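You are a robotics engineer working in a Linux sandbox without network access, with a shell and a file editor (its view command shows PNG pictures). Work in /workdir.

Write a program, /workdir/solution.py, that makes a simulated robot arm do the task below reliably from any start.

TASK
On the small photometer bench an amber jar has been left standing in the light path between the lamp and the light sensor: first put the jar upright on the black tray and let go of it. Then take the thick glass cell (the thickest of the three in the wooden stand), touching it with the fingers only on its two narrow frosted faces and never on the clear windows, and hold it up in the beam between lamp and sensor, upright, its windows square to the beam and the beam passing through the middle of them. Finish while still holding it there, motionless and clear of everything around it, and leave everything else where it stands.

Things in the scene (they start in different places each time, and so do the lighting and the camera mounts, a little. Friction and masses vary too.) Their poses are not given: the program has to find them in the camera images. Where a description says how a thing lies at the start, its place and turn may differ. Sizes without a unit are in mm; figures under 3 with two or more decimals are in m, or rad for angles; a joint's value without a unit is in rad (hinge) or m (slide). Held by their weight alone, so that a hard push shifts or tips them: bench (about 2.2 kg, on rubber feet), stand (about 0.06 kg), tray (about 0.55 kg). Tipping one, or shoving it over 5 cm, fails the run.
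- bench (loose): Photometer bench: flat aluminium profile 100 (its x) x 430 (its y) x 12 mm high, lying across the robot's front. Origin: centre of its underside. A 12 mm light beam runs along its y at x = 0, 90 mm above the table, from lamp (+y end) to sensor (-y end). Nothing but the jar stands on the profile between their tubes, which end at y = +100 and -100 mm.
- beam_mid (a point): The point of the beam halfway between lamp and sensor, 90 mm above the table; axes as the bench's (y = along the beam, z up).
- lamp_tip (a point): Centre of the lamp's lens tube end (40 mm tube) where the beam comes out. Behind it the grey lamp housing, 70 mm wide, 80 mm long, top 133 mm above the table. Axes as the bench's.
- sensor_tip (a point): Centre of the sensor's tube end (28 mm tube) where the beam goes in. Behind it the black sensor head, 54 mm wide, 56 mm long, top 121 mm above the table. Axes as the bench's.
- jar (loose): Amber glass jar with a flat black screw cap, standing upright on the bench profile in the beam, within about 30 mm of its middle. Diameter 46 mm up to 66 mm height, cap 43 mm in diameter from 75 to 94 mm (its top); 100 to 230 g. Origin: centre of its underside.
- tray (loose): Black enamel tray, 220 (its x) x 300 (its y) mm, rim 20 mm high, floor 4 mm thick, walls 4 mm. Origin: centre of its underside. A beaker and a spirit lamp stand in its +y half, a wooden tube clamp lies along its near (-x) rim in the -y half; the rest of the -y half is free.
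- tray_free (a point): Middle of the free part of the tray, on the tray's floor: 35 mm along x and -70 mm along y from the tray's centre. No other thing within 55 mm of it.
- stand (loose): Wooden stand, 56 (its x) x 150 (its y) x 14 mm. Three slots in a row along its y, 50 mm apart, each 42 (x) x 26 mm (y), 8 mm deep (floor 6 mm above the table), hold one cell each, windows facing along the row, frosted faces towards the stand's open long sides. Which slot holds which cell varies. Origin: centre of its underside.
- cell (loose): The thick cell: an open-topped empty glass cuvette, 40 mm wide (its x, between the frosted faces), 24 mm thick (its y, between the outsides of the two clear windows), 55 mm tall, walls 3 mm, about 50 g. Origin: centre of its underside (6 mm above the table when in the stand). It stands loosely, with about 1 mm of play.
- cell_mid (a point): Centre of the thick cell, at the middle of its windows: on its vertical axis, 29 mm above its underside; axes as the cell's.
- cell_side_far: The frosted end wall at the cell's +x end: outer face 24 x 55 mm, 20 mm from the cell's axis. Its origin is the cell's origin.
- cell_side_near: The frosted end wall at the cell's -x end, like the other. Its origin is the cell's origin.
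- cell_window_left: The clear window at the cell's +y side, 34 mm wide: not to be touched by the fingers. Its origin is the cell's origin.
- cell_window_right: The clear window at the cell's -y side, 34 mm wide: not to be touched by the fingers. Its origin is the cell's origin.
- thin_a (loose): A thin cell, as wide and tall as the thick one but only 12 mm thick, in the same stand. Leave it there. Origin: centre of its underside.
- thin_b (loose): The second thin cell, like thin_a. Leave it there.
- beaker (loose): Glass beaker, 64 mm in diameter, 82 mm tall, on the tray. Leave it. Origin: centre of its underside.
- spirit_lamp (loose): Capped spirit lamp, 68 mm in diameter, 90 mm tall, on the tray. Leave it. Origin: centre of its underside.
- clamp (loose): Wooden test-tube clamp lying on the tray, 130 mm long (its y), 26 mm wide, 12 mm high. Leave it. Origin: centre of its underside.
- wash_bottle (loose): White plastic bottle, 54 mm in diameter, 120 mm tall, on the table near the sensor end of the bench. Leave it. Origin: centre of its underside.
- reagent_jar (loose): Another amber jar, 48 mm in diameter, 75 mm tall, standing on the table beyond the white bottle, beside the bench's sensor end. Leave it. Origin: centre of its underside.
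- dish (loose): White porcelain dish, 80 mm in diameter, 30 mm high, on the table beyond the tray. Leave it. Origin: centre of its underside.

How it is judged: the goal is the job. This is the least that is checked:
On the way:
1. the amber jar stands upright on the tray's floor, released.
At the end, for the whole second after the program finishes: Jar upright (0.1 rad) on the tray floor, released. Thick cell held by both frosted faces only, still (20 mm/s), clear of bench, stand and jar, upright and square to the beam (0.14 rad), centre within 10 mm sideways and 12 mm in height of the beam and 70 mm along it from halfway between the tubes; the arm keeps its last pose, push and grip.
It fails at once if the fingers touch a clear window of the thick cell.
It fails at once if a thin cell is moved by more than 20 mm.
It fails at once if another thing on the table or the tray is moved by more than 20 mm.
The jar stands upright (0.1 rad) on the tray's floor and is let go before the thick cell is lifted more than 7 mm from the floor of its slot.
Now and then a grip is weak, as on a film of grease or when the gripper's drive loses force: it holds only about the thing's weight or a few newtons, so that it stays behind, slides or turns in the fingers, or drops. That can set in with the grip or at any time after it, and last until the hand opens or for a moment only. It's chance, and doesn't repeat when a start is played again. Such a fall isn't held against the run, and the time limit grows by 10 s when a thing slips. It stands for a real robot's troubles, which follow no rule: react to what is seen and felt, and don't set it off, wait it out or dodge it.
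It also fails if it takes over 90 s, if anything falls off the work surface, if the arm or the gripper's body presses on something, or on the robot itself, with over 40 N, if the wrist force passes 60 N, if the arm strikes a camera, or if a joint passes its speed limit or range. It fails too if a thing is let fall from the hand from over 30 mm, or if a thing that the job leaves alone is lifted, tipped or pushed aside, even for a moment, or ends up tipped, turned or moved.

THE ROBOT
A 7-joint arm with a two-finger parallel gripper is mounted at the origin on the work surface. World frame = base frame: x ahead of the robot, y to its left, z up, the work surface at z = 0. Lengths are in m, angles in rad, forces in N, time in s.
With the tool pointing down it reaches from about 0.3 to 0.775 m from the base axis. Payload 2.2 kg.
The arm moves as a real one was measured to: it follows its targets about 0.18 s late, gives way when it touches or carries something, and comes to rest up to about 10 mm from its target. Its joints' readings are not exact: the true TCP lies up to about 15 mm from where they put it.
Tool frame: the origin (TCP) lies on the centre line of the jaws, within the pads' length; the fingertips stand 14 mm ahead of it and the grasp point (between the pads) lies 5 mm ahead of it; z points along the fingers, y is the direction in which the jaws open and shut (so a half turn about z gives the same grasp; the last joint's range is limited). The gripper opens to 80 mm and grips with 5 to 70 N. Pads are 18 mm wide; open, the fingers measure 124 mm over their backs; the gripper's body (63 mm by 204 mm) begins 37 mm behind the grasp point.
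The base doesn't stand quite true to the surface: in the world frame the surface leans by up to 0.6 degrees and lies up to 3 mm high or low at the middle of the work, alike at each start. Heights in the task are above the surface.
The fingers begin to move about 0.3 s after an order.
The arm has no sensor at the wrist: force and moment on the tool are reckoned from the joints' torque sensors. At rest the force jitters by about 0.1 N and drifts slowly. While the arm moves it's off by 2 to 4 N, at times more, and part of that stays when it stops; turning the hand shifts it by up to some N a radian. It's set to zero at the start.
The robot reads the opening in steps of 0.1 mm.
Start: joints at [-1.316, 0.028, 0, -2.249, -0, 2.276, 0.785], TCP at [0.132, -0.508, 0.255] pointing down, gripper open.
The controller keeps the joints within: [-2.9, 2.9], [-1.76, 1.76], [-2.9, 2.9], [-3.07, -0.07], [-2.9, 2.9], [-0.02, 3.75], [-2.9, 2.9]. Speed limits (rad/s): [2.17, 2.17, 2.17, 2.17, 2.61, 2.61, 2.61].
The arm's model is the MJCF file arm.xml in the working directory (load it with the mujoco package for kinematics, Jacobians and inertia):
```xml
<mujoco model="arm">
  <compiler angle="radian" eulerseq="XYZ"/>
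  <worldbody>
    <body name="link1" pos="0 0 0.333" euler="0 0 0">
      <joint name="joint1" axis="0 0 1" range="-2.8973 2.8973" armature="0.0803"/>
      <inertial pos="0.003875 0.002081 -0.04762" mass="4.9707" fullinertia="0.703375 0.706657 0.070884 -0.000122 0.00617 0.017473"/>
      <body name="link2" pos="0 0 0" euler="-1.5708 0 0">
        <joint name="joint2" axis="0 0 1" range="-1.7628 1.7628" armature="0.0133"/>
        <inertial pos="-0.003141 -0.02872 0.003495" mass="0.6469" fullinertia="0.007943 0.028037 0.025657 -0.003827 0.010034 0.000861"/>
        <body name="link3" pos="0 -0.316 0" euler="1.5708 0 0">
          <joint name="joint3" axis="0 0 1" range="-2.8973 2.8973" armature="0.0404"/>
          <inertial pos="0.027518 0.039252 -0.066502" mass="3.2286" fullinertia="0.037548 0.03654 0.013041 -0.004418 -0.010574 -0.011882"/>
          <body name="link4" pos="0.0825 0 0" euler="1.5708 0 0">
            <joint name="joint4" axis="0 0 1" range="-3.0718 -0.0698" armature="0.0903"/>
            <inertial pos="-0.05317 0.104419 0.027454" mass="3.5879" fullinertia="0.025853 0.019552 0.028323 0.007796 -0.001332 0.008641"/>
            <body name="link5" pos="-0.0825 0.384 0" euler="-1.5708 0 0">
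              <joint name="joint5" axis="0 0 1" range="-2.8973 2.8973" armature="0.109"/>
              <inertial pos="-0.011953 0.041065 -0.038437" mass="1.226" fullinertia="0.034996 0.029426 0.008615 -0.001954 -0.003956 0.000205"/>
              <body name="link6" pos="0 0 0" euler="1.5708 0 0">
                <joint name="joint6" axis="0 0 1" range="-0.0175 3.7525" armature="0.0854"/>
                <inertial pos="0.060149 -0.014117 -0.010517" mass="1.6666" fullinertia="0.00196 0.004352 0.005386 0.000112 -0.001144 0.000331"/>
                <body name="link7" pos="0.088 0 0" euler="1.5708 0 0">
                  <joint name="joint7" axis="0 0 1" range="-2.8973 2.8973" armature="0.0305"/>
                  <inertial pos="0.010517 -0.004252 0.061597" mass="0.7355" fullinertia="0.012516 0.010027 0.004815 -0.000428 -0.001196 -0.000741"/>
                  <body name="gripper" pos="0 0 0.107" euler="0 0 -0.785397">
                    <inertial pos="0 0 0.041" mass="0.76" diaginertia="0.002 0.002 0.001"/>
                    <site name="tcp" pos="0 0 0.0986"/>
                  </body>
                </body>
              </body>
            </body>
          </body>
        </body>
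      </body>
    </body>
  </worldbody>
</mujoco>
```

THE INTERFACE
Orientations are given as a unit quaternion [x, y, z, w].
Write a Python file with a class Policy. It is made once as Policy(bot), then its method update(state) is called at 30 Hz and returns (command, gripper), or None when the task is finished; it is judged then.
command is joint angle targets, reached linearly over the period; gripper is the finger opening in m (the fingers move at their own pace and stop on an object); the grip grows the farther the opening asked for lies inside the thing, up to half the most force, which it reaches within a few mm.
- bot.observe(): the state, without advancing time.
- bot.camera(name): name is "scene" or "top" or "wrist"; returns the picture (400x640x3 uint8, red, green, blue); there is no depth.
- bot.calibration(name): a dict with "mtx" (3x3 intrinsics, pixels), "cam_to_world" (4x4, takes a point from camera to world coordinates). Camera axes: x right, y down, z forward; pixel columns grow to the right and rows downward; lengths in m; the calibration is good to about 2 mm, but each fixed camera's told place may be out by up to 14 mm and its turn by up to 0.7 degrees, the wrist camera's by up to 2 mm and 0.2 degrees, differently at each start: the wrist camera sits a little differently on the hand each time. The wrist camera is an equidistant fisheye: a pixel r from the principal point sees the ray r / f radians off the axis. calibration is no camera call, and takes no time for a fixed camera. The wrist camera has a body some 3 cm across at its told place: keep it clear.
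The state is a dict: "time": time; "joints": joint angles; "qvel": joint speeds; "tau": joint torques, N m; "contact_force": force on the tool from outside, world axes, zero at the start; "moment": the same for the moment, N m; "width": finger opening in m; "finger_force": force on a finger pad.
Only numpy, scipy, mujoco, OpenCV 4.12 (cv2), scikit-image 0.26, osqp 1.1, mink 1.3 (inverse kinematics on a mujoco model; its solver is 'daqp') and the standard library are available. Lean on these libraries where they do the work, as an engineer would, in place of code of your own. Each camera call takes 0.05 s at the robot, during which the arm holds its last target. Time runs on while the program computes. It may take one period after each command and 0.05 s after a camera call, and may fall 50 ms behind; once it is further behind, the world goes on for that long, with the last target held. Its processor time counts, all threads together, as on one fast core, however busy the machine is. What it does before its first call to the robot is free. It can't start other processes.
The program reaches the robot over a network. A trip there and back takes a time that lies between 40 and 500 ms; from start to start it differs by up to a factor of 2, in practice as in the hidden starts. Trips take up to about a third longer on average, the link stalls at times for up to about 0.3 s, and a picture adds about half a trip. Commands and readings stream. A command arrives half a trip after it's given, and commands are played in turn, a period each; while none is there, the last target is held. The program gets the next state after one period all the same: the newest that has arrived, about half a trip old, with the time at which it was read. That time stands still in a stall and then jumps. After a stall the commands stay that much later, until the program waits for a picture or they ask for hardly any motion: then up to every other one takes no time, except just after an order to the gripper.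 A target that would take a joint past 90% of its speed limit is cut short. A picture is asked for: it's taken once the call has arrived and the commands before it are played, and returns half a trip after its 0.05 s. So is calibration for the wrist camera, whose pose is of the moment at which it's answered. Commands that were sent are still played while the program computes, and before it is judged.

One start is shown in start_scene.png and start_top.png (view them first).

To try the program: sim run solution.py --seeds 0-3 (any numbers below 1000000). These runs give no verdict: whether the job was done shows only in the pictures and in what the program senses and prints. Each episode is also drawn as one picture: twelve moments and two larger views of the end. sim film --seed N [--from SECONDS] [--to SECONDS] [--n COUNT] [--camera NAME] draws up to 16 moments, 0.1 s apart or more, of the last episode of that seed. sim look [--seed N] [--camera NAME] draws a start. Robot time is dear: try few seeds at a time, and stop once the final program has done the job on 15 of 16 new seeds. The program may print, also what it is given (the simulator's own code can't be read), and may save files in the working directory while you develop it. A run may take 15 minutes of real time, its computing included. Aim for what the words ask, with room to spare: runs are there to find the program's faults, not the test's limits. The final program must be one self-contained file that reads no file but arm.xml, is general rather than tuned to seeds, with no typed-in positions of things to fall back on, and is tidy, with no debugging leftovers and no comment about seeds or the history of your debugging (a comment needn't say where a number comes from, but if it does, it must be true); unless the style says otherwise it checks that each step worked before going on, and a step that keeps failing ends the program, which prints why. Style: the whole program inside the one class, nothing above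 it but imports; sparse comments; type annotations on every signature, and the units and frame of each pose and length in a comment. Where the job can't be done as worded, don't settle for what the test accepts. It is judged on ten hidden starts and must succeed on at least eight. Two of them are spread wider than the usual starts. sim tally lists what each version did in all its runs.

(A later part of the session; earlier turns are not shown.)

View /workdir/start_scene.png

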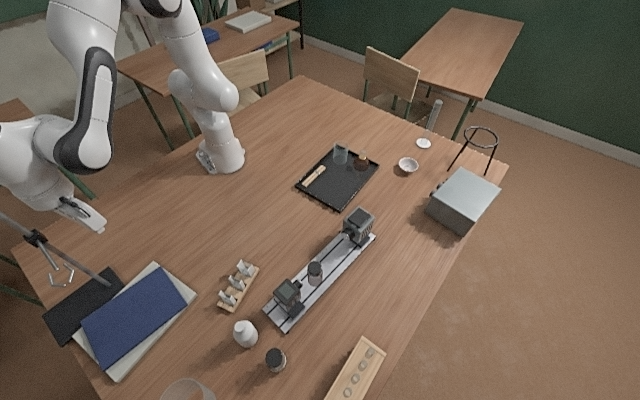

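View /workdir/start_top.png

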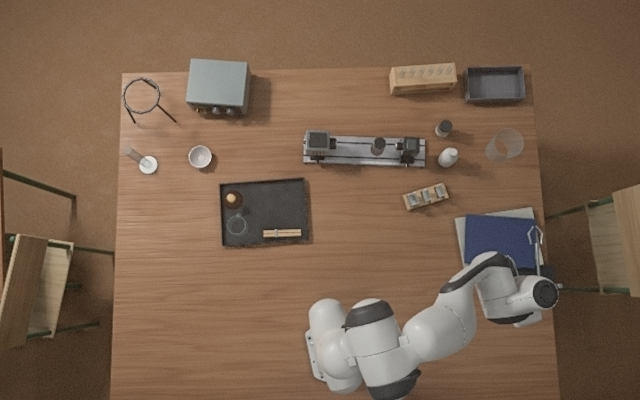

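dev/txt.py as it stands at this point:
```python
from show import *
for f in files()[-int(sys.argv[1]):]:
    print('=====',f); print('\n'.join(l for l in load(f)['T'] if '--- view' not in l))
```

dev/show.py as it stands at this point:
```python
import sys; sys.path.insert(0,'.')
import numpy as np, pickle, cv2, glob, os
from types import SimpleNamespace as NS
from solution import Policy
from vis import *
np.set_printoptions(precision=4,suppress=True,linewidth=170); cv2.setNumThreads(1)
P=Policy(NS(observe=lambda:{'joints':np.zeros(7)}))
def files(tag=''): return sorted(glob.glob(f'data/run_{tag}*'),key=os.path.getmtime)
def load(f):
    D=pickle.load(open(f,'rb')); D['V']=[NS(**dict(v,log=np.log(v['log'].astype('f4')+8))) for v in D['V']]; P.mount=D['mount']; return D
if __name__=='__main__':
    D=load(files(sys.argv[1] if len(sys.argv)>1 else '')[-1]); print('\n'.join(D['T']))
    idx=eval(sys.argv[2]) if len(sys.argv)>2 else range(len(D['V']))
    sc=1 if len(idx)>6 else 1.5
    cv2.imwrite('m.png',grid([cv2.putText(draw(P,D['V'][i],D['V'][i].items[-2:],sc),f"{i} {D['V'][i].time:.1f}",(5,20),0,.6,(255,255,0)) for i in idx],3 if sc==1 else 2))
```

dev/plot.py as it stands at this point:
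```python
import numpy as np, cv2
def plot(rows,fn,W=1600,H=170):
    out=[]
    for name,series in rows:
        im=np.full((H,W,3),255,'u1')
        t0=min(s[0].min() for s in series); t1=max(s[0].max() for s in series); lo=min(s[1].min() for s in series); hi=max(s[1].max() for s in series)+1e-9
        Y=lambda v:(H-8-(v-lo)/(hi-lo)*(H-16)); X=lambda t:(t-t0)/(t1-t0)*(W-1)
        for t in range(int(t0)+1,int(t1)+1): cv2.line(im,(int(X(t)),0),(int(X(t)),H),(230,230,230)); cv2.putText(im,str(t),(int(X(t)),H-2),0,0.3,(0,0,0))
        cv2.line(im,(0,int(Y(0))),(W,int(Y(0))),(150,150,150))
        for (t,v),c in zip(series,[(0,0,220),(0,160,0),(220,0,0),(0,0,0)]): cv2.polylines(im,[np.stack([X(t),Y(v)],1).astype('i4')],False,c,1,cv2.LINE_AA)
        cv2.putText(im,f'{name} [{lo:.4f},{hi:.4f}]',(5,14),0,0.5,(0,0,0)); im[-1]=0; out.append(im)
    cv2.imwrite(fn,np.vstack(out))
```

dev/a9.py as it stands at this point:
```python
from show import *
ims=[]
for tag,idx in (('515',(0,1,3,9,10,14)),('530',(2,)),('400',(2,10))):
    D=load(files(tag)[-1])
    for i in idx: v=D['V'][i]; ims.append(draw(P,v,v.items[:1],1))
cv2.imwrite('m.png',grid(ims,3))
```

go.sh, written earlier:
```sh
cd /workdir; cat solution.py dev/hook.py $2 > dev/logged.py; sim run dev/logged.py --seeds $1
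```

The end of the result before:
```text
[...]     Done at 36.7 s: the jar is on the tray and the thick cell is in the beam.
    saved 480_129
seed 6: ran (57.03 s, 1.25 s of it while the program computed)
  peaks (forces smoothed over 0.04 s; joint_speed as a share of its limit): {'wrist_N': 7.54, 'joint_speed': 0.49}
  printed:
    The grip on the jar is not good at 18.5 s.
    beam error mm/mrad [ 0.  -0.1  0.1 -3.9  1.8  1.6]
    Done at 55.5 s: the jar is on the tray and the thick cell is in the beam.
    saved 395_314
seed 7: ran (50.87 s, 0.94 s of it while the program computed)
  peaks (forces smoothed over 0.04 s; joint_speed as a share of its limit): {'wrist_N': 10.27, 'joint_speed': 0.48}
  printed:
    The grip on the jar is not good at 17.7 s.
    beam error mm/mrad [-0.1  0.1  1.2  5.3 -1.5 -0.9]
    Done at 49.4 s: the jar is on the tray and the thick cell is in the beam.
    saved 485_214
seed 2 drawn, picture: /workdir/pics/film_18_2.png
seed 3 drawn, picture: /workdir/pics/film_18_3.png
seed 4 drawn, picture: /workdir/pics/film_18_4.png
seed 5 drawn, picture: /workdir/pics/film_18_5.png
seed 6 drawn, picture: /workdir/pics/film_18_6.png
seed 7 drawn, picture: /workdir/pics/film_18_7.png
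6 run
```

```bash
cd /workdir; python dev/txt.py 5 | awk '/=====/{p=($0~/470_334|395_314|485_214/)} p' | cut -c1-120; cat > dev/a11.py <<'E'
from show import *
from plot import plot
rows=[]
for tag in sys.argv[1:]:
    D=load(files(tag)[-1]); L=D['L']; t=np.array([l[0]['time'] for l in L]); k=t>12
    rows.append((tag,[(t[k],np.array(x)[k]) for x in ([np.clip(l[0]['width']*1000,30,50)-30 for l in L],[l[0]['finger_force']/2 for l in L],[P.tool(l[0]['joints'])[2,3]*100 for l in L])]))
plot(rows,'m.png',H=300)
E
python dev/a11.py 470_334 395_314 485_214
```

View /workdir/m.png

```text
===== data/run_470_334_18754.pk
  0.0 {'bench': array([585. ,  40. ,  26.1]), 'tray': array([325., 320.,   0.]), 'stand': array([ 470. , -335. ,   76.6]
  4.6 rest err(tool) [ 1.3  0.  -0.6  0.4  0.4 -0.8] F [-4.4 -3.  -0.1] w 0.4 0.0
  4.6    support 7 0.823 [ 466.8 -325.6    9.2  -22.8    1.3   86.5]
  8.4 rest err(tool) [-0.5  1.4  0.5  0.4 -0.5  1.6] F [-1.5 -4.2 -2. ] w 80.0 0.0
  8.4    support 1 0.949 [334.8 333.4  -0.2  -8.9  -6.3  22.3]
 11.1 rest err(tool) [-0.4  0.3  0.  -0.5 -0.1  0.2] F [-2.8 -2.  -2.3] w 80.0 0.0
 11.1    support 1 0.755 [591.1  48.3  10.8  -9.   -6.2  35.9]
 11.1    support 2 0.781 [591.1  48.3  10.8  -9.   -6.2  35.9]
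 11.1 lean jar [0. 0.]
 13.0 rest err(tool) [-0.3  0.1 -0.3 -0.5 -0.1  0.2] F [-2.7 -2.4 -2.2] w 72.0 0.0
 13.0    locate jar 0.885 [588.5  74.8  18.   -9.   -6.2  35.9]
 15.2 rest err(tool) [-0.2 -0.1 -0.6 -0.6 -0.1  0. ] F [-4.4 -2.1 -1.4] w 72.0 0.0
 15.2    locate jar 0.938 [588.   76.4  18.4  -9.   -6.2  35.9]
 18.2 rest err(tool) [-0.3  0.2 -1.5 -1.7 -0.2  0.4] F [-0.8 -1.7 -4. ] w 45.0 35.0
 18.2    locate jar 0.853 [588.8  75.7  72.5 -19.  -12.8  35.6]
 18.2    in hand True [ 0.5 -0.4  0.5 -9.8 -4.9 -0. ]
 23.1 rest err(tool) [ 0.1  2.8 -7.3 -7.1  3.9  0.8] F [-2.5 -2.1  2. ] w 45.0 35.0
 25.9 rest err(tool) [-1.   1.   0.1 -0.6 -0.6  1. ] F [-1.9 -1.8 -3. ] w 72.0 0.0
 25.9    locate jar 0.64 [376.3 262.7   7.2  -8.9  -6.3  21.6]
 25.9 lean cell [0. 0.]
 29.3 rest err(tool) [ 0.8 -0.1 -0.7  0.2  0.5 -0.5] F [-1.6 -2.4 -1. ] w 66.0 0.0
 29.3    locate cell 0.864 [ 466.5 -271.4   14.5   -9.3   -5.7   95.4]
 31.2 rest err(tool) [ 1.2 -0.1 -0.6  0.4  0.5 -0.5] F [-2.2 -1.9  0.4] w 66.0 0.0
 31.2    locate cell 0.887 [ 467.1 -270.4   14.4   -9.3   -5.6   97.6]
 32.8 rest err(tool) [-0.  0.  0. -0. -0.  0.] F [-2.8 -2.2  0.5] w 40.0 2.4
 32.8    locate cell 0.853 [ 466.4 -270.9   14.2  -16.1   -4.3   97.7]
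 32.8    in hand True [-0.7 -0.4 -0.2 -6.8  1.4  0.1]
 35.5 rest err(tool) [ 1.  -0.1 -0.4  0.4  0.4 -0.3] F [-2.7 -2.1 -2.7] w 66.0 0.0
 35.5    locate cell 0.87 [ 465.2 -273.    14.6   -9.3   -5.7   96.3]
 35.5 lean cell [0. 0.]
 37.2 rest err(tool) [ 0.8 -0.2 -1.   0.2  0.4  0.1] F [-1.3 -3.2 -0.5] w 66.0 0.0
 37.2    locate cell 0.829 [ 466.  -271.5   14.5   -9.4   -5.6  101.4]
 39.2 rest err(tool) [ 1.3 -0.1 -0.6  0.4  0.5 -0.5] F [-1.  -2.4 -0.2] w 66.0 0.0
 39.2    locate cell 0.851 [ 466.5 -270.6   14.4   -9.4   -5.6  103.3]
 42.4 rest err(tool) [ 0.2 -0.7 -0.7  0.8 -0.1  0.6] F [-2.1 -4.1 -3.6] w 39.8 35.0
 42.4    locate cell 0.928 [ 465.  -270.8   83.5  -15.4   -2.5  102.5]
 42.4    in hand True [-0.7 -0.3 -0.1 -5.9  2.3 -0.1]
 47.2 rest err(tool) [ 0.1 -0.2 -0.6 -0.6  0.1 -0.1] F [-0.9 -3.4 -1.4] w 39.8 35.0
 47.2    locate cell 0.923 [590.4  33.3  72.1 -19.1  -5.7  35.9]
 47.2    in hand True [ -0.7  -0.5  -0.4 -10.2   1.2  -0.1]
 47.2    support 1 0.957 [590.1  48.2   6.2  -9.   -6.2  40.7]
 48.5 rest err(tool) [-0.2  0.3 -0.7 -0.7 -0.2  0.3] F [-1.5 -2.1 -1.7] w 39.8 35.0
 48.5    locate cell 0.916 [590.6  33.6  68.1  -8.4  -6.8  40.4]
 48.5    in hand True [-0.7 -0.5 -0.3 -9.3  1.3 -0.1]
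 48.5    support 1 0.957 [590.1  48.2   6.1  -9.   -6.2  41.9]
 49.1 rest err(tool) [ 0. -0.  0.  0.  0. -0.] F [-1.6 -1.9 -1.5] w 39.8 35.0
 49.1    locate cell 0.92 [590.6  33.7  68.2  -4.4  -6.9  40.4]
 49.1    in hand True [-0.7 -0.4 -0.2 -5.4  1.1 -0.1]
 49.1    support 1 0.955 [590.1  48.2   6.   -9.   -6.2  41.9]
 49.1 BEAM True [ 0.3 -0.1  1.   4.6 -0.7 -1.5]
===== data/run_395_314_18791.pk
  0.0 {'bench': array([590. ,  55. , -26.1]), 'tray': array([395., 420.,   0.]), 'stand': array([ 395. , -315. ,   25.5]
  4.7 rest err(tool) [ 1.1 -0.  -0.3  0.5  0.5 -0.7] F [-5.4 -8.   0.1] w 0.4 0.0
  4.7    support 7 0.849 [ 396.3 -311.    10.1  -18.3    0.6   42.8]
  8.7 rest err(tool) [-0.7  1.2  0.2 -0.2  0.2  1.2] F [-4.8 -7.1 -0.3] w 80.0 0.0
  8.7    support 1 0.982 [412.8 426.4   3.2  -4.5 -21.2  12.6]
 11.6 rest err(tool) [ 0.1  0.2 -0.4 -0.4 -0.1 -0. ] F [-5.  -6.4  0.4] w 80.0 0.0
 11.6    support 1 0.768 [599.9  56.6  12.5  -3.6 -21.4 -33.6]
 11.6    support 2 0.802 [599.9  56.6  12.5  -3.6 -21.4 -33.6]
 11.6 lean jar [0. 0.]
 13.6 rest err(tool) [-0.3  0.  -0.2 -0.3 -0.1  0.2] F [-4.  -7.8  0.8] w 72.0 0.0
 13.6    locate jar 0.908 [600.1  70.9  17.7  -3.6 -21.4 -33.6]
 16.0 rest err(tool) [-0.2 -0.2 -0.6 -0.3  0.4  0.2] F [-3.8 -5.6  1. ] w 72.0 0.0
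 16.0    locate jar 0.895 [599.6  73.   19.5  -3.6 -21.4 -33.6]
 17.3 rest err(tool) [-0.2  0.2 -1.  -0.3 -0.1  0.2] F [-4.  -7.5 -0.6] w 72.0 0.0
 17.3    locate jar 0.894 [599.6  72.9  19.6  -3.6 -21.4 -33.6]
 18.9 rest err(tool) [ 0.  0. -0. -0.  0. -0.] F [-4.2 -7.2 -1.1] w 45.8 5.2
 18.9    locate jar 0.746 [599.3  72.6  21.  -20.  -12.  -33.7]
 18.9    in hand True [ -0.2  -0.3   1.4 -16.4   9.4  -0. ]
 21.9 rest err(tool) [-0.3 -0.1 -0.6 -0.3 -0.4  0.3] F [-4.7 -5.6  0.8] w 72.0 0.0
 21.9    locate jar 0.753 [600.   70.2  26.   -3.5 -21.4 -33.7]
 21.9 lean jar [0. 0.]
 23.5 rest err(tool) [-0.2  0.  -0.3 -0.3  0.5  0.5] F [-5.  -7.8  2.1] w 72.0 0.0
 23.5    locate jar 0.907 [600.2  70.8  17.6  -3.5 -21.4 -33.7]
 25.7 rest err(tool) [-0.2 -0.1 -0.7 -0.4  0.4  0.1] F [-4.6 -4.6  3.2] w 72.0 0.0
 25.7    locate jar 0.892 [599.7  73.   19.5  -3.5 -21.4 -33.7]
 27.1 rest err(tool) [-0.1  0.3 -1.  -0.3  0.1  0.3] F [-4.6 -6.1  1.5] w 72.0 0.0
 27.1    locate jar 0.892 [599.6  72.8  19.3  -3.6 -21.4 -33.7]
 30.2 rest err(tool) [-0.3  0.2 -1.3 -1.3 -0.9  0. ] F [-5.1 -6.3 -0.7] w 44.9 35.0
 30.2    locate jar 0.819 [599.6  72.1  74.9 -19.3 -11.9 -33.9]
 30.2    in hand True [ -0.2  -0.4   1.1 -14.8  10.7  -0.1]
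 35.7 rest err(tool) [ 0.2  1.7 -6.4 -4.6  2.7  0.3] F [-6.2 -5.8  1.6] w 44.9 35.0
 38.6 rest err(tool) [-1.2  0.8 -0.5 -0.6 -0.7  0.9] F [-4.1 -5.9 -1.2] w 72.0 0.0
 38.6    locate jar 0.821 [452.  355.6   6.9  -4.5 -21.2  12.3]
 38.6 lean cell [0. 0.]
 42.4 rest err(tool) [ 0.8 -0.4 -0.1  0.9  0.7 -0. ] F [-5.8 -6.   0.4] w 66.0 0.0
 42.4    locate cell 0.741 [ 400.1 -306.9   15.1   -5.4  -21.    55.7]
 44.4 rest err(tool) [ 0.8 -0.1 -0.9  0.4  0.3 -0.1] F [-4.2 -6.2  0.3] w 66.0 0.0
 44.4    locate cell 0.673 [ 400.7 -305.9   15.    -5.5  -20.9   60.7]
 47.7 rest err(tool) [ 1.2 -0.1 -0.4  0.7  0.7 -0.5] F [-3.5 -7.1 -2.1] w 39.9 34.8
 47.7    locate cell 0.857 [ 399.1 -305.6   85.5  -18.    -2.8   60.9]
 47.7    in hand True [ -1.4  -0.7   0.2 -13.2  17.5  -0.2]
 53.1 rest err(tool) [-0.  -0.2 -0.5 -0.5 -0.1 -0.1] F [-5.9 -4.5 -0.2] w 39.9 34.8
 53.1    locate cell 0.699 [596.3  40.9  75.3 -15.8  -6.  -35.3]
 53.1    locate cell 0.699 [596.3  40.9  74.8 -23.   -3.4 -33.8]
 53.1    locate cell 0.703 [596.2  39.5  75.  -60.4  -2.2 -36.2]
 53.1    locate cell 0.669 [596.4  43.7  76.9 169.4  -4.6 -30.8]
 53.1    locate cell 0.453 [ 596.5   26.8   77.6 -345.   -19.7  -33.6]
 53.1    locate cell 0.223 [597.1  56.1  76.6 393.  -17.2 -31.6]
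 53.1    locate cell 0.166 [ 601.4   42.7   74.5    1.3 -107.9  -33.6]
 53.1    locate cell 0.467 [596.   41.1  59.4  -4.1   5.8 -33.8]
 53.1    locate cell 0.112 [ 605.8   41.1   72.9   -7.7 -223.1  -32.8]
 53.1    locate cell 0.144 [586.4  44.1  63.3  -6.6 186.2 -33.9]
 53.1    in hand True [ -1.5  -0.9   1.2 -12.2  15.9  -1.8]
 53.1    support 1 0.932 [599.   56.6   7.7  -3.6 -21.4 -32.3]
 54.7 rest err(tool) [-0.1 -0.2 -0.7 -0.3 -0.3  0.2] F [-5.5 -5.3  0. ] w 39.9 34.8
 54.7    locate cell 0.707 [597.   41.7  68.5 -10.5 -19.3 -30.9]
 54.7    in hand True [ -1.5  -1.    0.3 -18.8  18.4  -0.2]
 54.7    support 1 0.972 [598.9  56.6   7.5  -3.6 -21.4 -32.3]
 55.5 rest err(tool) [ 0. -0.  0.  0.  0. -0.] F [-5.6 -5.8 -0.4] w 39.9 34.8
 55.5    locate cell 0.711 [597.1  41.8  68.6  -7.5 -19.6 -30.9]
 55.5    in hand True [ -1.5  -1.    0.4 -15.8  18.   -0.2]
 55.5    support 1 0.972 [598.8  56.6   7.4  -3.6 -21.4 -32.5]
 55.5 BEAM True [ 0.  -0.1  0.1 -3.9  1.8  1.6]
===== data/run_485_214_18796.pk
  0.0 {'bench': array([635. ,  15. , -78.3]), 'tray': array([445., 215.,   0.]), 'stand': array([ 485. , -215. ,   76.6]
  5.0 rest err(tool) [ 0.7 -0.  -0.3  0.2  0.2 -0.6] F [-4.6 -0.9  1.8] w 0.4 0.0
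  5.0    support 7 0.795 [ 478.1 -222.8    9.9  -30.6   -1.8   73.5]
  8.0 rest err(tool) [-0.9  1.3  0.4  0.5 -0.2  1.8] F [-3.9 -2.4  1.2] w 80.0 0.0
  8.0    support 1 0.982 [453.2 212.5   0.1 -12.8 -12.9  10.5]
 10.3 rest err(tool) [-0.2 -0.1 -0.4 -0.5 -0.2  0.2] F [-4.4  0.   0.8] w 80.0 0.0
 10.3    support 1 0.756 [635.9   7.1  11.5 -11.4 -14.1 -90.2]
 10.3    support 2 0.837 [635.9   7.1  11.5 -11.4 -14.1 -90.2]
 10.3 lean jar [0. 0.]
 12.4 rest err(tool) [-0.2  0.2 -1.5  0.5 -0.3  0.3] F [-3.3 -2.6  0.6] w 72.0 0.0
 12.4    locate jar 0.907 [640.5  17.3  18.1 -11.4 -14.1 -90.2]
 14.6 rest err(tool) [ 0.1 -0.3 -0.8 -0.5 -0.  -0.1] F [-6.  -3.2  1.2] w 72.0 0.0
 14.6    locate jar 0.936 [640.2  19.4  19.1 -11.4 -14.1 -90.2]
 17.6 rest err(tool) [-0.3 -0.2 -0.9 -0.4 -0.4  0.3] F [-4.2 -1.9 -2.7] w 45.1 26.2
 17.6    locate jar 0.852 [640.   18.5  72.6 -21.4 -14.9 -90.5]
 17.6    in hand True [ 0.1 -0.5  0.3 -9.7 -0.4  0. ]
 18.1 rest err(tool) [ 0.   0.1 -0.4 -0.7  0.1  0. ] F [-4.8 -1.6 -1.1] w 36.0 0.0
 20.6 rest err(tool) [-0.1 -0.3 -0.8 -0.5 -0.3  0.2] F [-2.9 -0.1 -0.6] w 72.0 0.0
 20.6    locate jar 0.763 [636.   22.9  18.1 -11.4 -14.1 -90.5]
 20.6 lean jar [0. 0.]
 22.4 rest err(tool) [-0.1 -0.2 -0.5 -0.4 -0.1  0.3] F [-2.8 -1.9  0.9] w 72.0 0.0
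 22.4    locate jar 0.891 [635.7  23.8  18.4 -11.4 -14.1 -90.5]
 24.5 rest err(tool) [ 0.1 -0.2 -0.8 -0.5 -0.1 -0.1] F [-5.3 -1.6 -0.4] w 72.0 0.0
 24.5    locate jar 0.923 [635.3  25.4  18.8 -11.4 -14.1 -90.5]
 27.5 rest err(tool) [-0.4 -0.2 -0.8 -0.4 -0.4  0.3] F [-3.8 -2.  -2.6] w 44.9 35.0
 27.5    locate jar 0.795 [635.5  24.8  73.5 -27.  -21.2 -90.7]
 27.5    in hand True [  0.5  -0.2   1.5 -15.3  -6.7   0. ]
 31.8 rest err(tool) [-0.5  2.4 -8.3 -7.   1.3  0.6] F [-6.1 -2.   4.2] w 44.9 35.0
 34.6 rest err(tool) [-0.6  0.5 -0.  -0.8 -0.4  0.6] F [-4.5 -1.5 -1. ] w 72.0 0.0
 34.6    locate jar 0.735 [492.8 140.2   7.  -12.7 -12.9  10. ]
 34.6 lean cell [0. 0.]
 37.5 rest err(tool) [ 0.8 -0.1 -0.2  0.4  0.4 -0.4] F [-2.4 -2.5  0.7] w 66.0 0.0
 37.5    locate cell 0.838 [ 480.2 -218.4   13.8  -13.6  -11.9   81.7]
 39.5 rest err(tool) [ 1.  -0.2 -0.5  0.3  0.2 -0.4] F [-3.3 -1.7  1.2] w 66.0 0.0
 39.5    locate cell 0.84 [ 480.5 -217.4   13.6  -13.7  -11.9   84.5]
 43.0 rest err(tool) [ 0.1 -0.9 -0.   1.   0.4  0.6] F [-5.9 -3.2 -2.2] w 39.8 35.0
 43.0    locate cell 0.928 [ 479.  -217.7   81.8  -21.2   -6.5   83.8]
 43.0    in hand True [-0.6 -0.3 -0.3 -8.   4.4 -0.1]
 47.4 rest err(tool) [ 0.3 -0.4 -0.7 -0.6  0.2 -0.3] F [-5.1 -1.2  0.2] w 39.8 35.0
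 47.4    locate cell 0.85 [632.7  -7.3  73.2 -23.3  -9.9 -89.8]
 47.4    in hand True [ -0.6  -0.6  -0.1 -12.    4.7   0.1]
 47.4    support 1 0.963 [634.7   7.2   7.4 -11.4 -14.  -87.4]
 48.7 rest err(tool) [ 0.  -0.2 -1.  -0.6 -0.2  0.1] F [-4.2 -0.4 -0.7] w 39.8 35.0
 48.7    locate cell 0.847 [632.4  -7.   69.5 -10.  -15.5 -87.7]
 48.7    in hand True [ -0.6  -0.5  -0.2 -10.4   3.9  -0.1]
 48.7    support 1 0.96 [634.6   7.2   7.1 -11.4 -14.  -86.5]
 49.4 rest err(tool) [ 0.  0. -0. -0.  0. -0.] F [-4.2 -0.5 -0.6] w 39.8 35.0
 49.4    locate cell 0.841 [632.4  -6.9  69.6  -6.1 -15.6 -87.6]
 49.4    in hand True [-0.6 -0.5 -0.1 -6.5  3.8  0. ]
 49.4    support 1 0.96 [634.6   7.2   7.2 -11.4 -14.  -86.8]
 49.4 BEAM True [-0.1  0.1  1.2  5.3 -1.5 -0.9]
```

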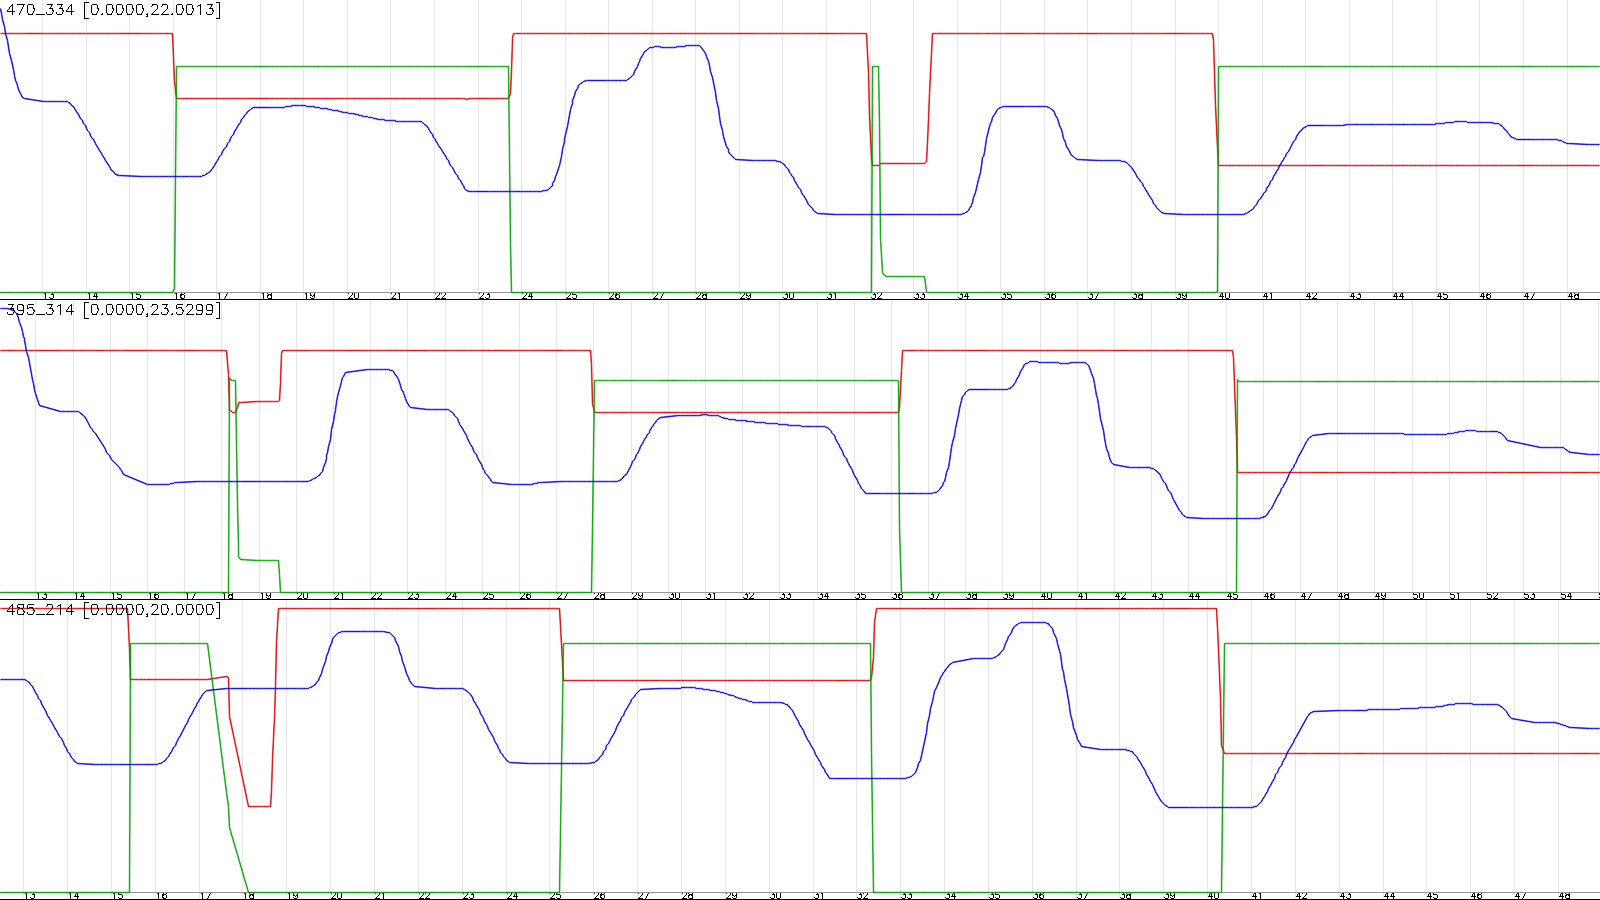

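```bash
cd /workdir; cat > dev/inj.py <<'E'

_rng=np.random.default_rng()
_I=dict(t0=None,n={1.6:0,0.5:0},until=-1,when=0)
def inject(s,st,r):
    t=st['time']
    if s.payload and _I['t0'] is None: _I['t0']=t; _I['when']=_rng.uniform(1.2,5.0); _I['done']=False
    if not s.payload: _I['t0']=None; return r
    if not _I['done'] and t>_I['t0']+_I['when'] and _I['n'][s.payload]<(1 if s.payload>1 else 2):
        _I.update(done=True,until=t+0.5,w=st['width']+0.0012); _I['n'][s.payload]+=1; s.note('INJECT'); print('inject',s.payload,round(_I['when'],1),round(t,1))
    return (r[0],_I['w']) if t<_I['until'] else r
E
sh dev/go.sh 8-11 dev/inj.py
```

```text
seed 8: ran (25.15 s, 0.83 s of it while the program computed)
  peaks (forces smoothed over 0.04 s; joint_speed as a share of its limit): {'wrist_N': 22.66, 'joint_speed': 0.48}
  printed:
    inject 1.6 4.2 21.5
    Stopped at 23.3 s: something is in the arm's way
    saved 425_334
seed 9: ran (64.88 s, 1.77 s of it while the program computed)
  peaks (forces smoothed over 0.04 s; joint_speed as a share of its limit): {'wrist_N': 10.92, 'joint_speed': 0.48}
  printed:
    inject 1.6 1.9 17.9
    The grip on the jar is not good at 18.5 s.
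    inject 0.5 3.0 46.4
    The grip on the cell is not good at 47.1 s.
    The grip on the cell is not good at 56.9 s.
    Stopped at 63.1 s: the cell is not where it was seen
    saved 480_284
seed 10: ran (23.84 s, 0.92 s of it while the program computed)
  peaks (forces smoothed over 0.04 s; joint_speed as a share of its limit): {'wrist_N': 2.82, 'joint_speed': 0.49}
  printed:
    inject 1.6 2.3 18.1
    The grip on the jar is not good at 19.4 s.
    Stopped at 22.0 s: the jar is not standing where it left the fingers
    saved 530_174
seed 11: ran (24.86 s, 1.09 s of it while the program computed)
  peaks (forces smoothed over 0.04 s; joint_speed as a share of its limit): {'wrist_N': 2.24, 'joint_speed': 0.47}
  printed:
    inject 1.6 2.4 18.8
    The grip on the jar is not good at 19.4 s.
    Stopped at 22.9 s: the jar is not standing where it left the fingers
    saved 395_259
seed 8 drawn, picture: /workdir/pics/film_22_8.png
seed 9 drawn, picture: /workdir/pics/film_22_9.png
seed 10 drawn, picture: /workdir/pics/film_22_10.png
seed 11 drawn, picture: /workdir/pics/film_22_11.png
4 run
```

```bash
cd /workdir; python dev/txt.py 4 | awk '/=====/{print;p=0} /INJECT/{p=1} p' | cut -c1-110; cat > dev/a9.py <<'E'
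from show import *
ims=[]
for tag,idx in (('480_284',(-6,-5,-4,-3,-2,-1)),('530_174',(-2,-1)),('395_259',(-1,))):
    D=load(files(tag)[-1])
    for i in idx: v=D['V'][i]; ims.append(draw(P,v,v.items[-1:],1))
cv2.imwrite('m.png',grid(ims,3))
E
python dev/a9.py; sim film --seed 8 --from 21.4 --to 23.6 --n 12 --camera wrist;  sim film --seed 11 --from 18.8 --to 20.4 --n 12 --camera wrist
```

View /workdir/m.png

```text
===== data/run_425_334_18863.pk
 21.5 INJECT
===== data/run_395_259_18863.pk
 18.8 INJECT
 19.9 rest err(tool) [ 1.  -1.1 -3.3 -2.4  0.3 -1.9] F [2.3 0.3 0.7] w 46.3 0.0
 19.9    locate jar -0.019 [476.7 100.3  69.5   9.9  -8.3 -97.3]
 19.9    locate jar -0.015 [477.9  98.6  39.8   2.1 -19.8 -97.3]
 19.9    locate jar 0.024 [ 475.2   78.    40.8 -233.6    3.6 -100.9]
 19.9    locate jar 0.019 [ 479.2  116.8   44.1  186.5  -30.2 -100.7]
 19.9    locate jar 0.027 [ 473.3   70.2   65.8 -394.6   -2.  -101.6]
 19.9    locate jar 0.006 [ 481.4  136.1   53.4  393.8  -19.6 -100.3]
 19.9    locate jar 0.031 [485.1  96.6  42.7 -13.5 -79.2 -97.2]
 19.9    locate jar -0.078 [467.  100.3  34.1   3.4  84.4 -97.7]
 19.9    locate jar 0.159 [ 496.9   98.4   43.4   28.6 -206.9  -96.5]
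 19.9    locate jar 0.029 [456.2 100.6  33.8  -2.9 182.  -98. ]
 19.9    in hand True [ 0. -0.  0. -0.  0.  0.]
 20.5 rest err(tool) [ 0. -0.  0.  0.  0.  0.] F [ 2.3  0.4 -0.2] w 36.0 0.0
 23.3 rest err(tool) [-0.4  0.3  0.1 -0.6 -0.4  0.6] F [0.9 1.1 1.7] w 72.0 0.0
 23.3    locate jar 0.1 [ 524.2  101.8   18.1   -3.2   -9.8 -158.3]
 23.3    locate jar 0.23 [ 575.6   95.1   17.9   -3.2   -9.8 -158.3]
===== data/run_530_174_18864.pk
 18.1 INJECT
 19.7 rest err(tool) [ 1.4  0.6 -3.8 -2.6 -1.1 -3.2] F [ 2.6 -2.2 -0.2] w 36.0 0.0
 22.4 rest err(tool) [ 0.1 -0.3 -0.7 -0.5 -0.2  0. ] F [ 2.4 -1.7  0.4] w 72.0 0.0
 22.4    locate jar 0.121 [ 664.9  -51.9   23.1  -10.2  -13.3 -110.5]
 22.4    locate jar 0.291 [ 681.2 -112.2   23.1  -10.2  -13.3 -110.5]
===== data/run_480_284_18894.pk
 17.9 INJECT
 18.9 rest err(tool) [-0.2 -1.2 -4.3 -2.1 -0.2  0.1] F [-4.7  2.4 -1.1] w 46.2 0.0
 18.9    locate jar -0.047 [574.9  32.6  75.   -6.3 -23.7 103.4]
 18.9    locate jar -0.01 [575.1  31.7  44.1 -12.5  -8.  103.2]
 18.9    locate jar 0.004 [ 576.2   19.6   76.4 -203.8  -17.3  103.7]
 18.9    locate jar -0.015 [572.7  50.1  54.8 183.   -0.3 106.1]
 18.9    locate jar 0.017 [ 576.4    8.9   83.3 -400.3   -8.8  100.5]
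 18.9    locate jar 0.074 [570.4  70.9  47.6 374.   -9.2 105.8]
 18.9    locate jar 0.007 [ 584.3   32.2   41.1   -8.1 -102.7  104.9]
 18.9    locate jar -0.015 [564.5  32.   40.  -15.   89.  101.6]
 18.9    locate jar 0.019 [ 594.1   35.3   44.1   -1.  -197.4  106.6]
 18.9    locate jar 0.024 [556.1  29.9  47.9 -14.2 182.5  99.9]
 18.9    in hand True [0. 0. 0. 0. 0. 0.]
 19.4 rest err(tool) [ 0.  0. -0. -0. -0. -0.] F [-3.9  1.6 -0.9] w 36.0 0.0
 21.9 rest err(tool) [-0.1  0.   0.4  0.1 -0.2  0.2] F [-6.1  4.2 -3.5] w 72.0 0.0
 21.9    locate jar 0.155 [588.5  30.   22.4 -16.6 -12.5 103.4]
 21.9    locate jar 0.722 [597.9  37.6  21.7 -16.6 -12.5 103.4]
 21.9 lean jar [0. 0.]
 23.6 rest err(tool) [-0.2 -0.1 -0.5 -0.3  0.   0.3] F [-5.6  2.  -0.9] w 72.0 0.0
 23.6    locate jar 0.87 [599.6  36.2  17.7 -16.6 -12.5 103.4]
 25.7 rest err(tool) [ 0.2 -0.2 -0.6 -0.4 -0.  -0. ] F [-5.6  1.9 -0.3] w 72.0 0.0
 25.7    locate jar 0.946 [599.2  38.   19.3 -16.6 -12.5 103.4]
 28.5 rest err(tool) [-0.3  0.  -1.5 -1.2 -0.2  0.4] F [-6.4  0.9 -3.9] w 44.9 35.0
 28.5    locate jar 0.819 [599.4  37.9  71.9 -16.1 -13.7 102.9]
 28.5    in hand True [ 0.2  0.1  0.2  0.8 -0.   0. ]
 34.1 rest err(tool) [  0.9   4.2 -21.2 -13.1   7.    1. ] F [-8.1 -0.3  9.7] w 44.9 35.0
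 36.9 rest err(tool) [-1.2  0.6 -0.6 -1.  -0.3  0.9] F [-6.   2.8 -1.4] w 72.0 0.0
 36.9    locate jar 0.757 [473.1 329.    6.5 -16.4 -12.7  86.9]
 36.9 lean cell [0. 0.]
 40.5 rest err(tool) [ 1.  -0.3 -0.3  0.4  0.4 -0.3] F [-5.5  0.7  0.5] w 66.0 0.0
 40.5    locate cell 0.831 [ 467.5 -291.5   14.7  -14.4  -15.   -58.1]
 42.5 rest err(tool) [ 1.3 -0.1 -0.8  0.2  0.3 -0.6] F [-6.   0.8 -0.1] w 66.0 0.0
 42.5    locate cell 0.814 [ 467.9 -290.7   14.4  -14.5  -14.9  -56.4]
 45.5 rest err(tool) [ 0.1 -0.8 -0.8  0.5 -0.   0.6] F [-4.6  1.  -2.1] w 39.8 34.9
 45.5    locate cell 0.915 [ 466.4 -290.8   83.5  -19.5   -7.   -57.4]
 45.5    in hand True [-0.6 -0.2 -0.4 -5.   7.5 -0.3]
 46.4 INJECT
 47.8 rest err(tool) [ 2.2  1.2 -1.1 -1.   0.1 -5. ] F [-5.4  1.5 -0.6] w 35.0 0.0
 50.2 rest err(tool) [ 0.3 -0.  -0.2 -0.2 -0.1  0.1] F [-6.1  2.6 -0.3] w 66.0 0.0
 50.2    locate cell 0.317 [ 484.4 -123.1    9.9  -20.7   -2.3  636. ]
 50.2    locate cell 0.326 [ 484.3 -122.2    9.7  -20.7   -2.3  635. ]
 50.2    locate cell 0.593 [472.5 -81.8   7.5 -16.1 -13.2  57.1]
 50.2 lean cell [0. 0.]
 53.0 rest err(tool) [ 0.1 -0.1  0.1  0.1 -0.1 -0. ] F [-4.9  1.2 -1. ] w 66.0 0.0
 53.0    locate cell 0.438 [471.7 -82.    1.1 -15.6 -13.7  26.2]
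 54.9 rest err(tool) [ 0.2 -0.3 -0.2 -0.1 -0.1 -0.1] F [-5.   2.2  0. ] w 66.0 0.0
 54.9    locate cell 0.358 [472.3 -78.8   4.9 -15.6 -13.7  24.7]
 56.0 rest err(tool) [ 0.2 -0.4 -0.5  0.1 -0.1 -0.1] F [-4.4  1.1 -1.8] w 66.0 0.0
 56.0    locate cell 0.354 [472.5 -78.7   6.2 -15.8 -13.5  36.4]
 57.2 rest err(tool) [ 0. -0.  0.  0.  0. -0.] F [-4.4  1.2 -1.8] w 35.0 0.0
 59.9 rest err(tool) [ 0.1 -0.1 -0.3 -0.1 -0.2  0.1] F [-5.4  2.9 -2. ] w 66.0 0.0
 59.9    locate cell 0.552 [471.5 -82.4   4.5 -15.6 -13.8  20.6]
 59.9 lean cell [0. 0.]
 61.5 rest err(tool) [-0.1 -0.2 -0.9 -0.5 -0.3  0.5] F [-5.5  0.1 -0.9] w 66.0 0.0
 61.5    locate cell 0.431 [471.4 -82.2   4.4 -15.4 -14.    6.5]
 63.4 rest err(tool) [ 0.2 -0.3 -0.2 -0.1 -0.1 -0.1] F [-5.8  1.7 -0.6] w 66.0 0.0
 63.4    locate cell 0.278 [471.  -82.8   0.9 -15.3 -14.1   1. ]
picture: /workdir/pics/part_0_8.png
picture: /workdir/pics/part_1_11.png
```

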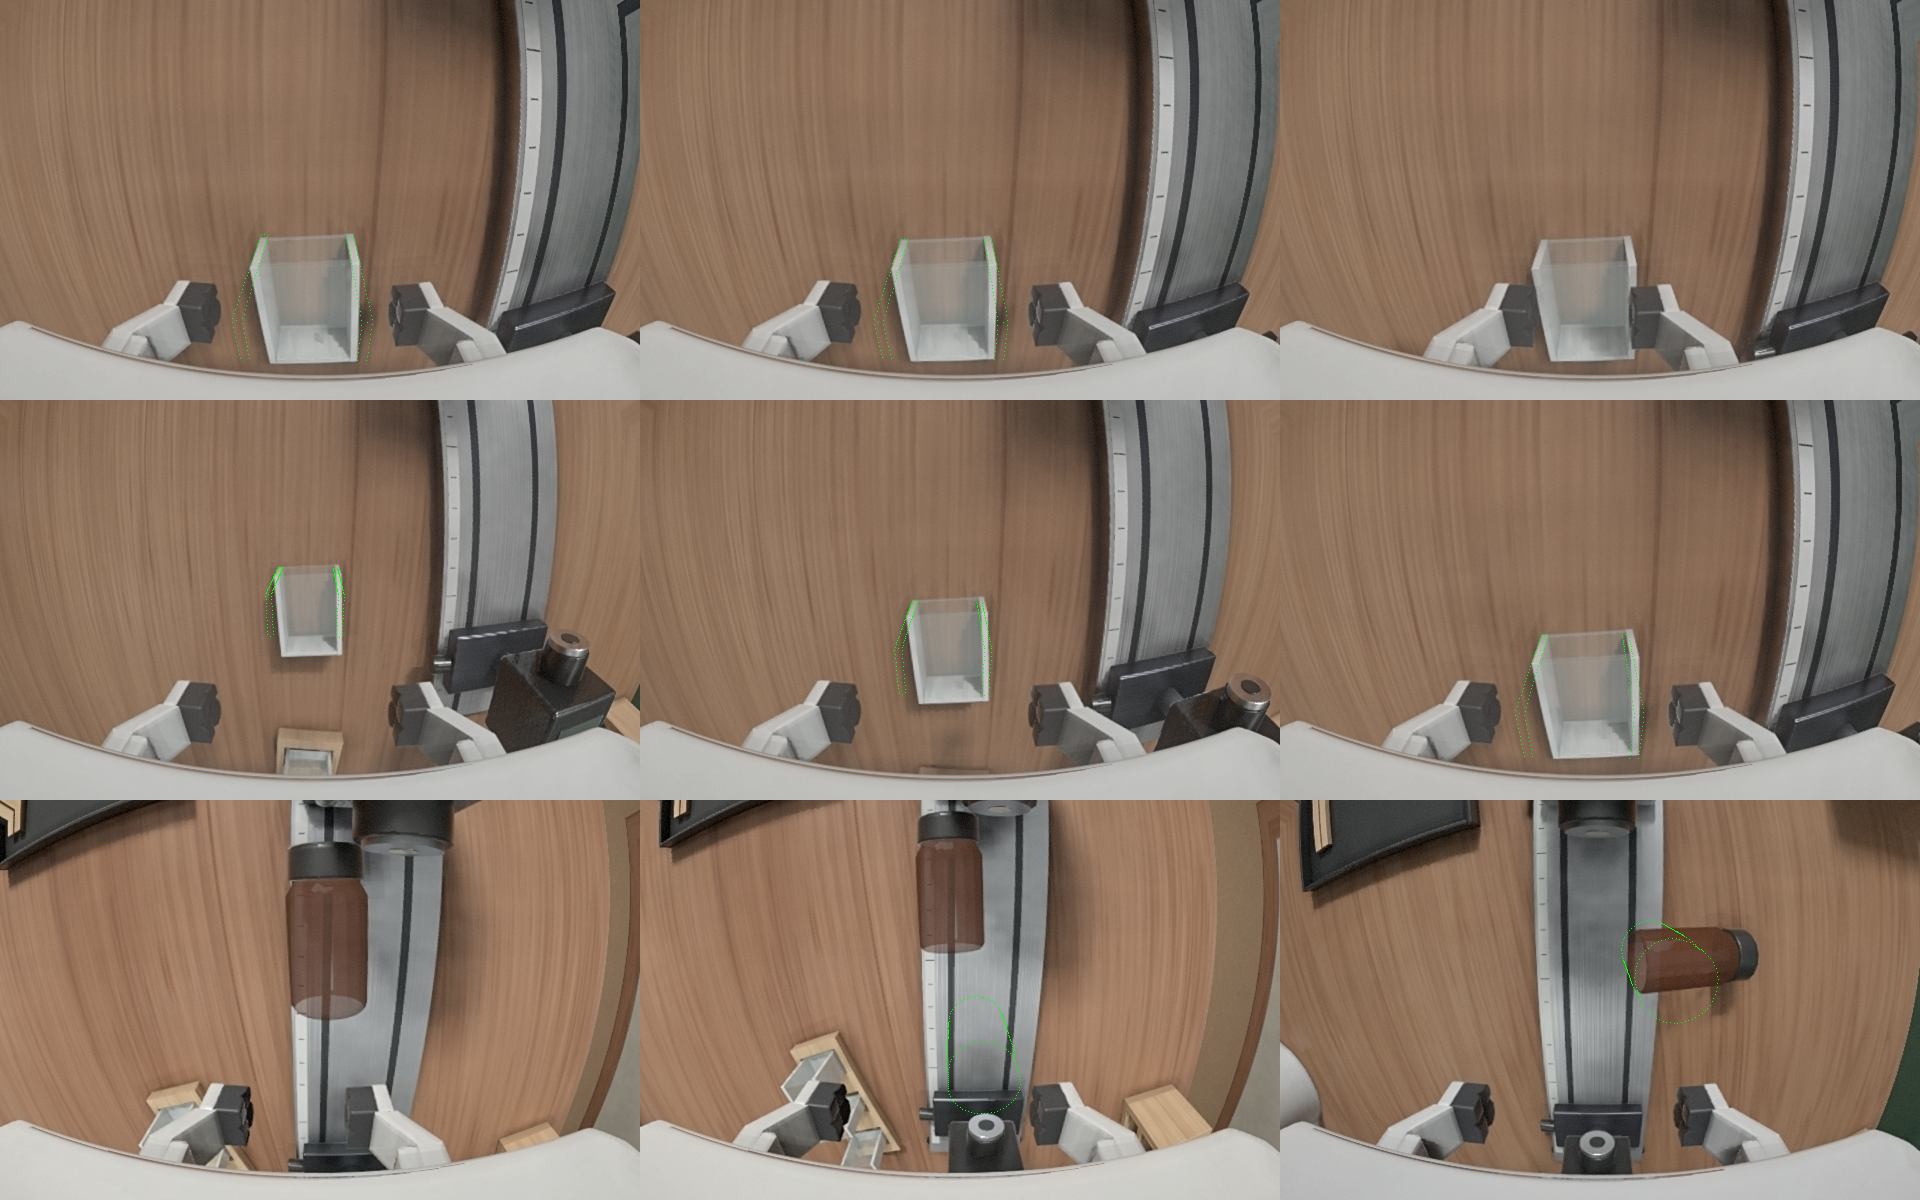

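View /workdir/pics/part_0_8.png

View /workdir/pics/part_1_11.png

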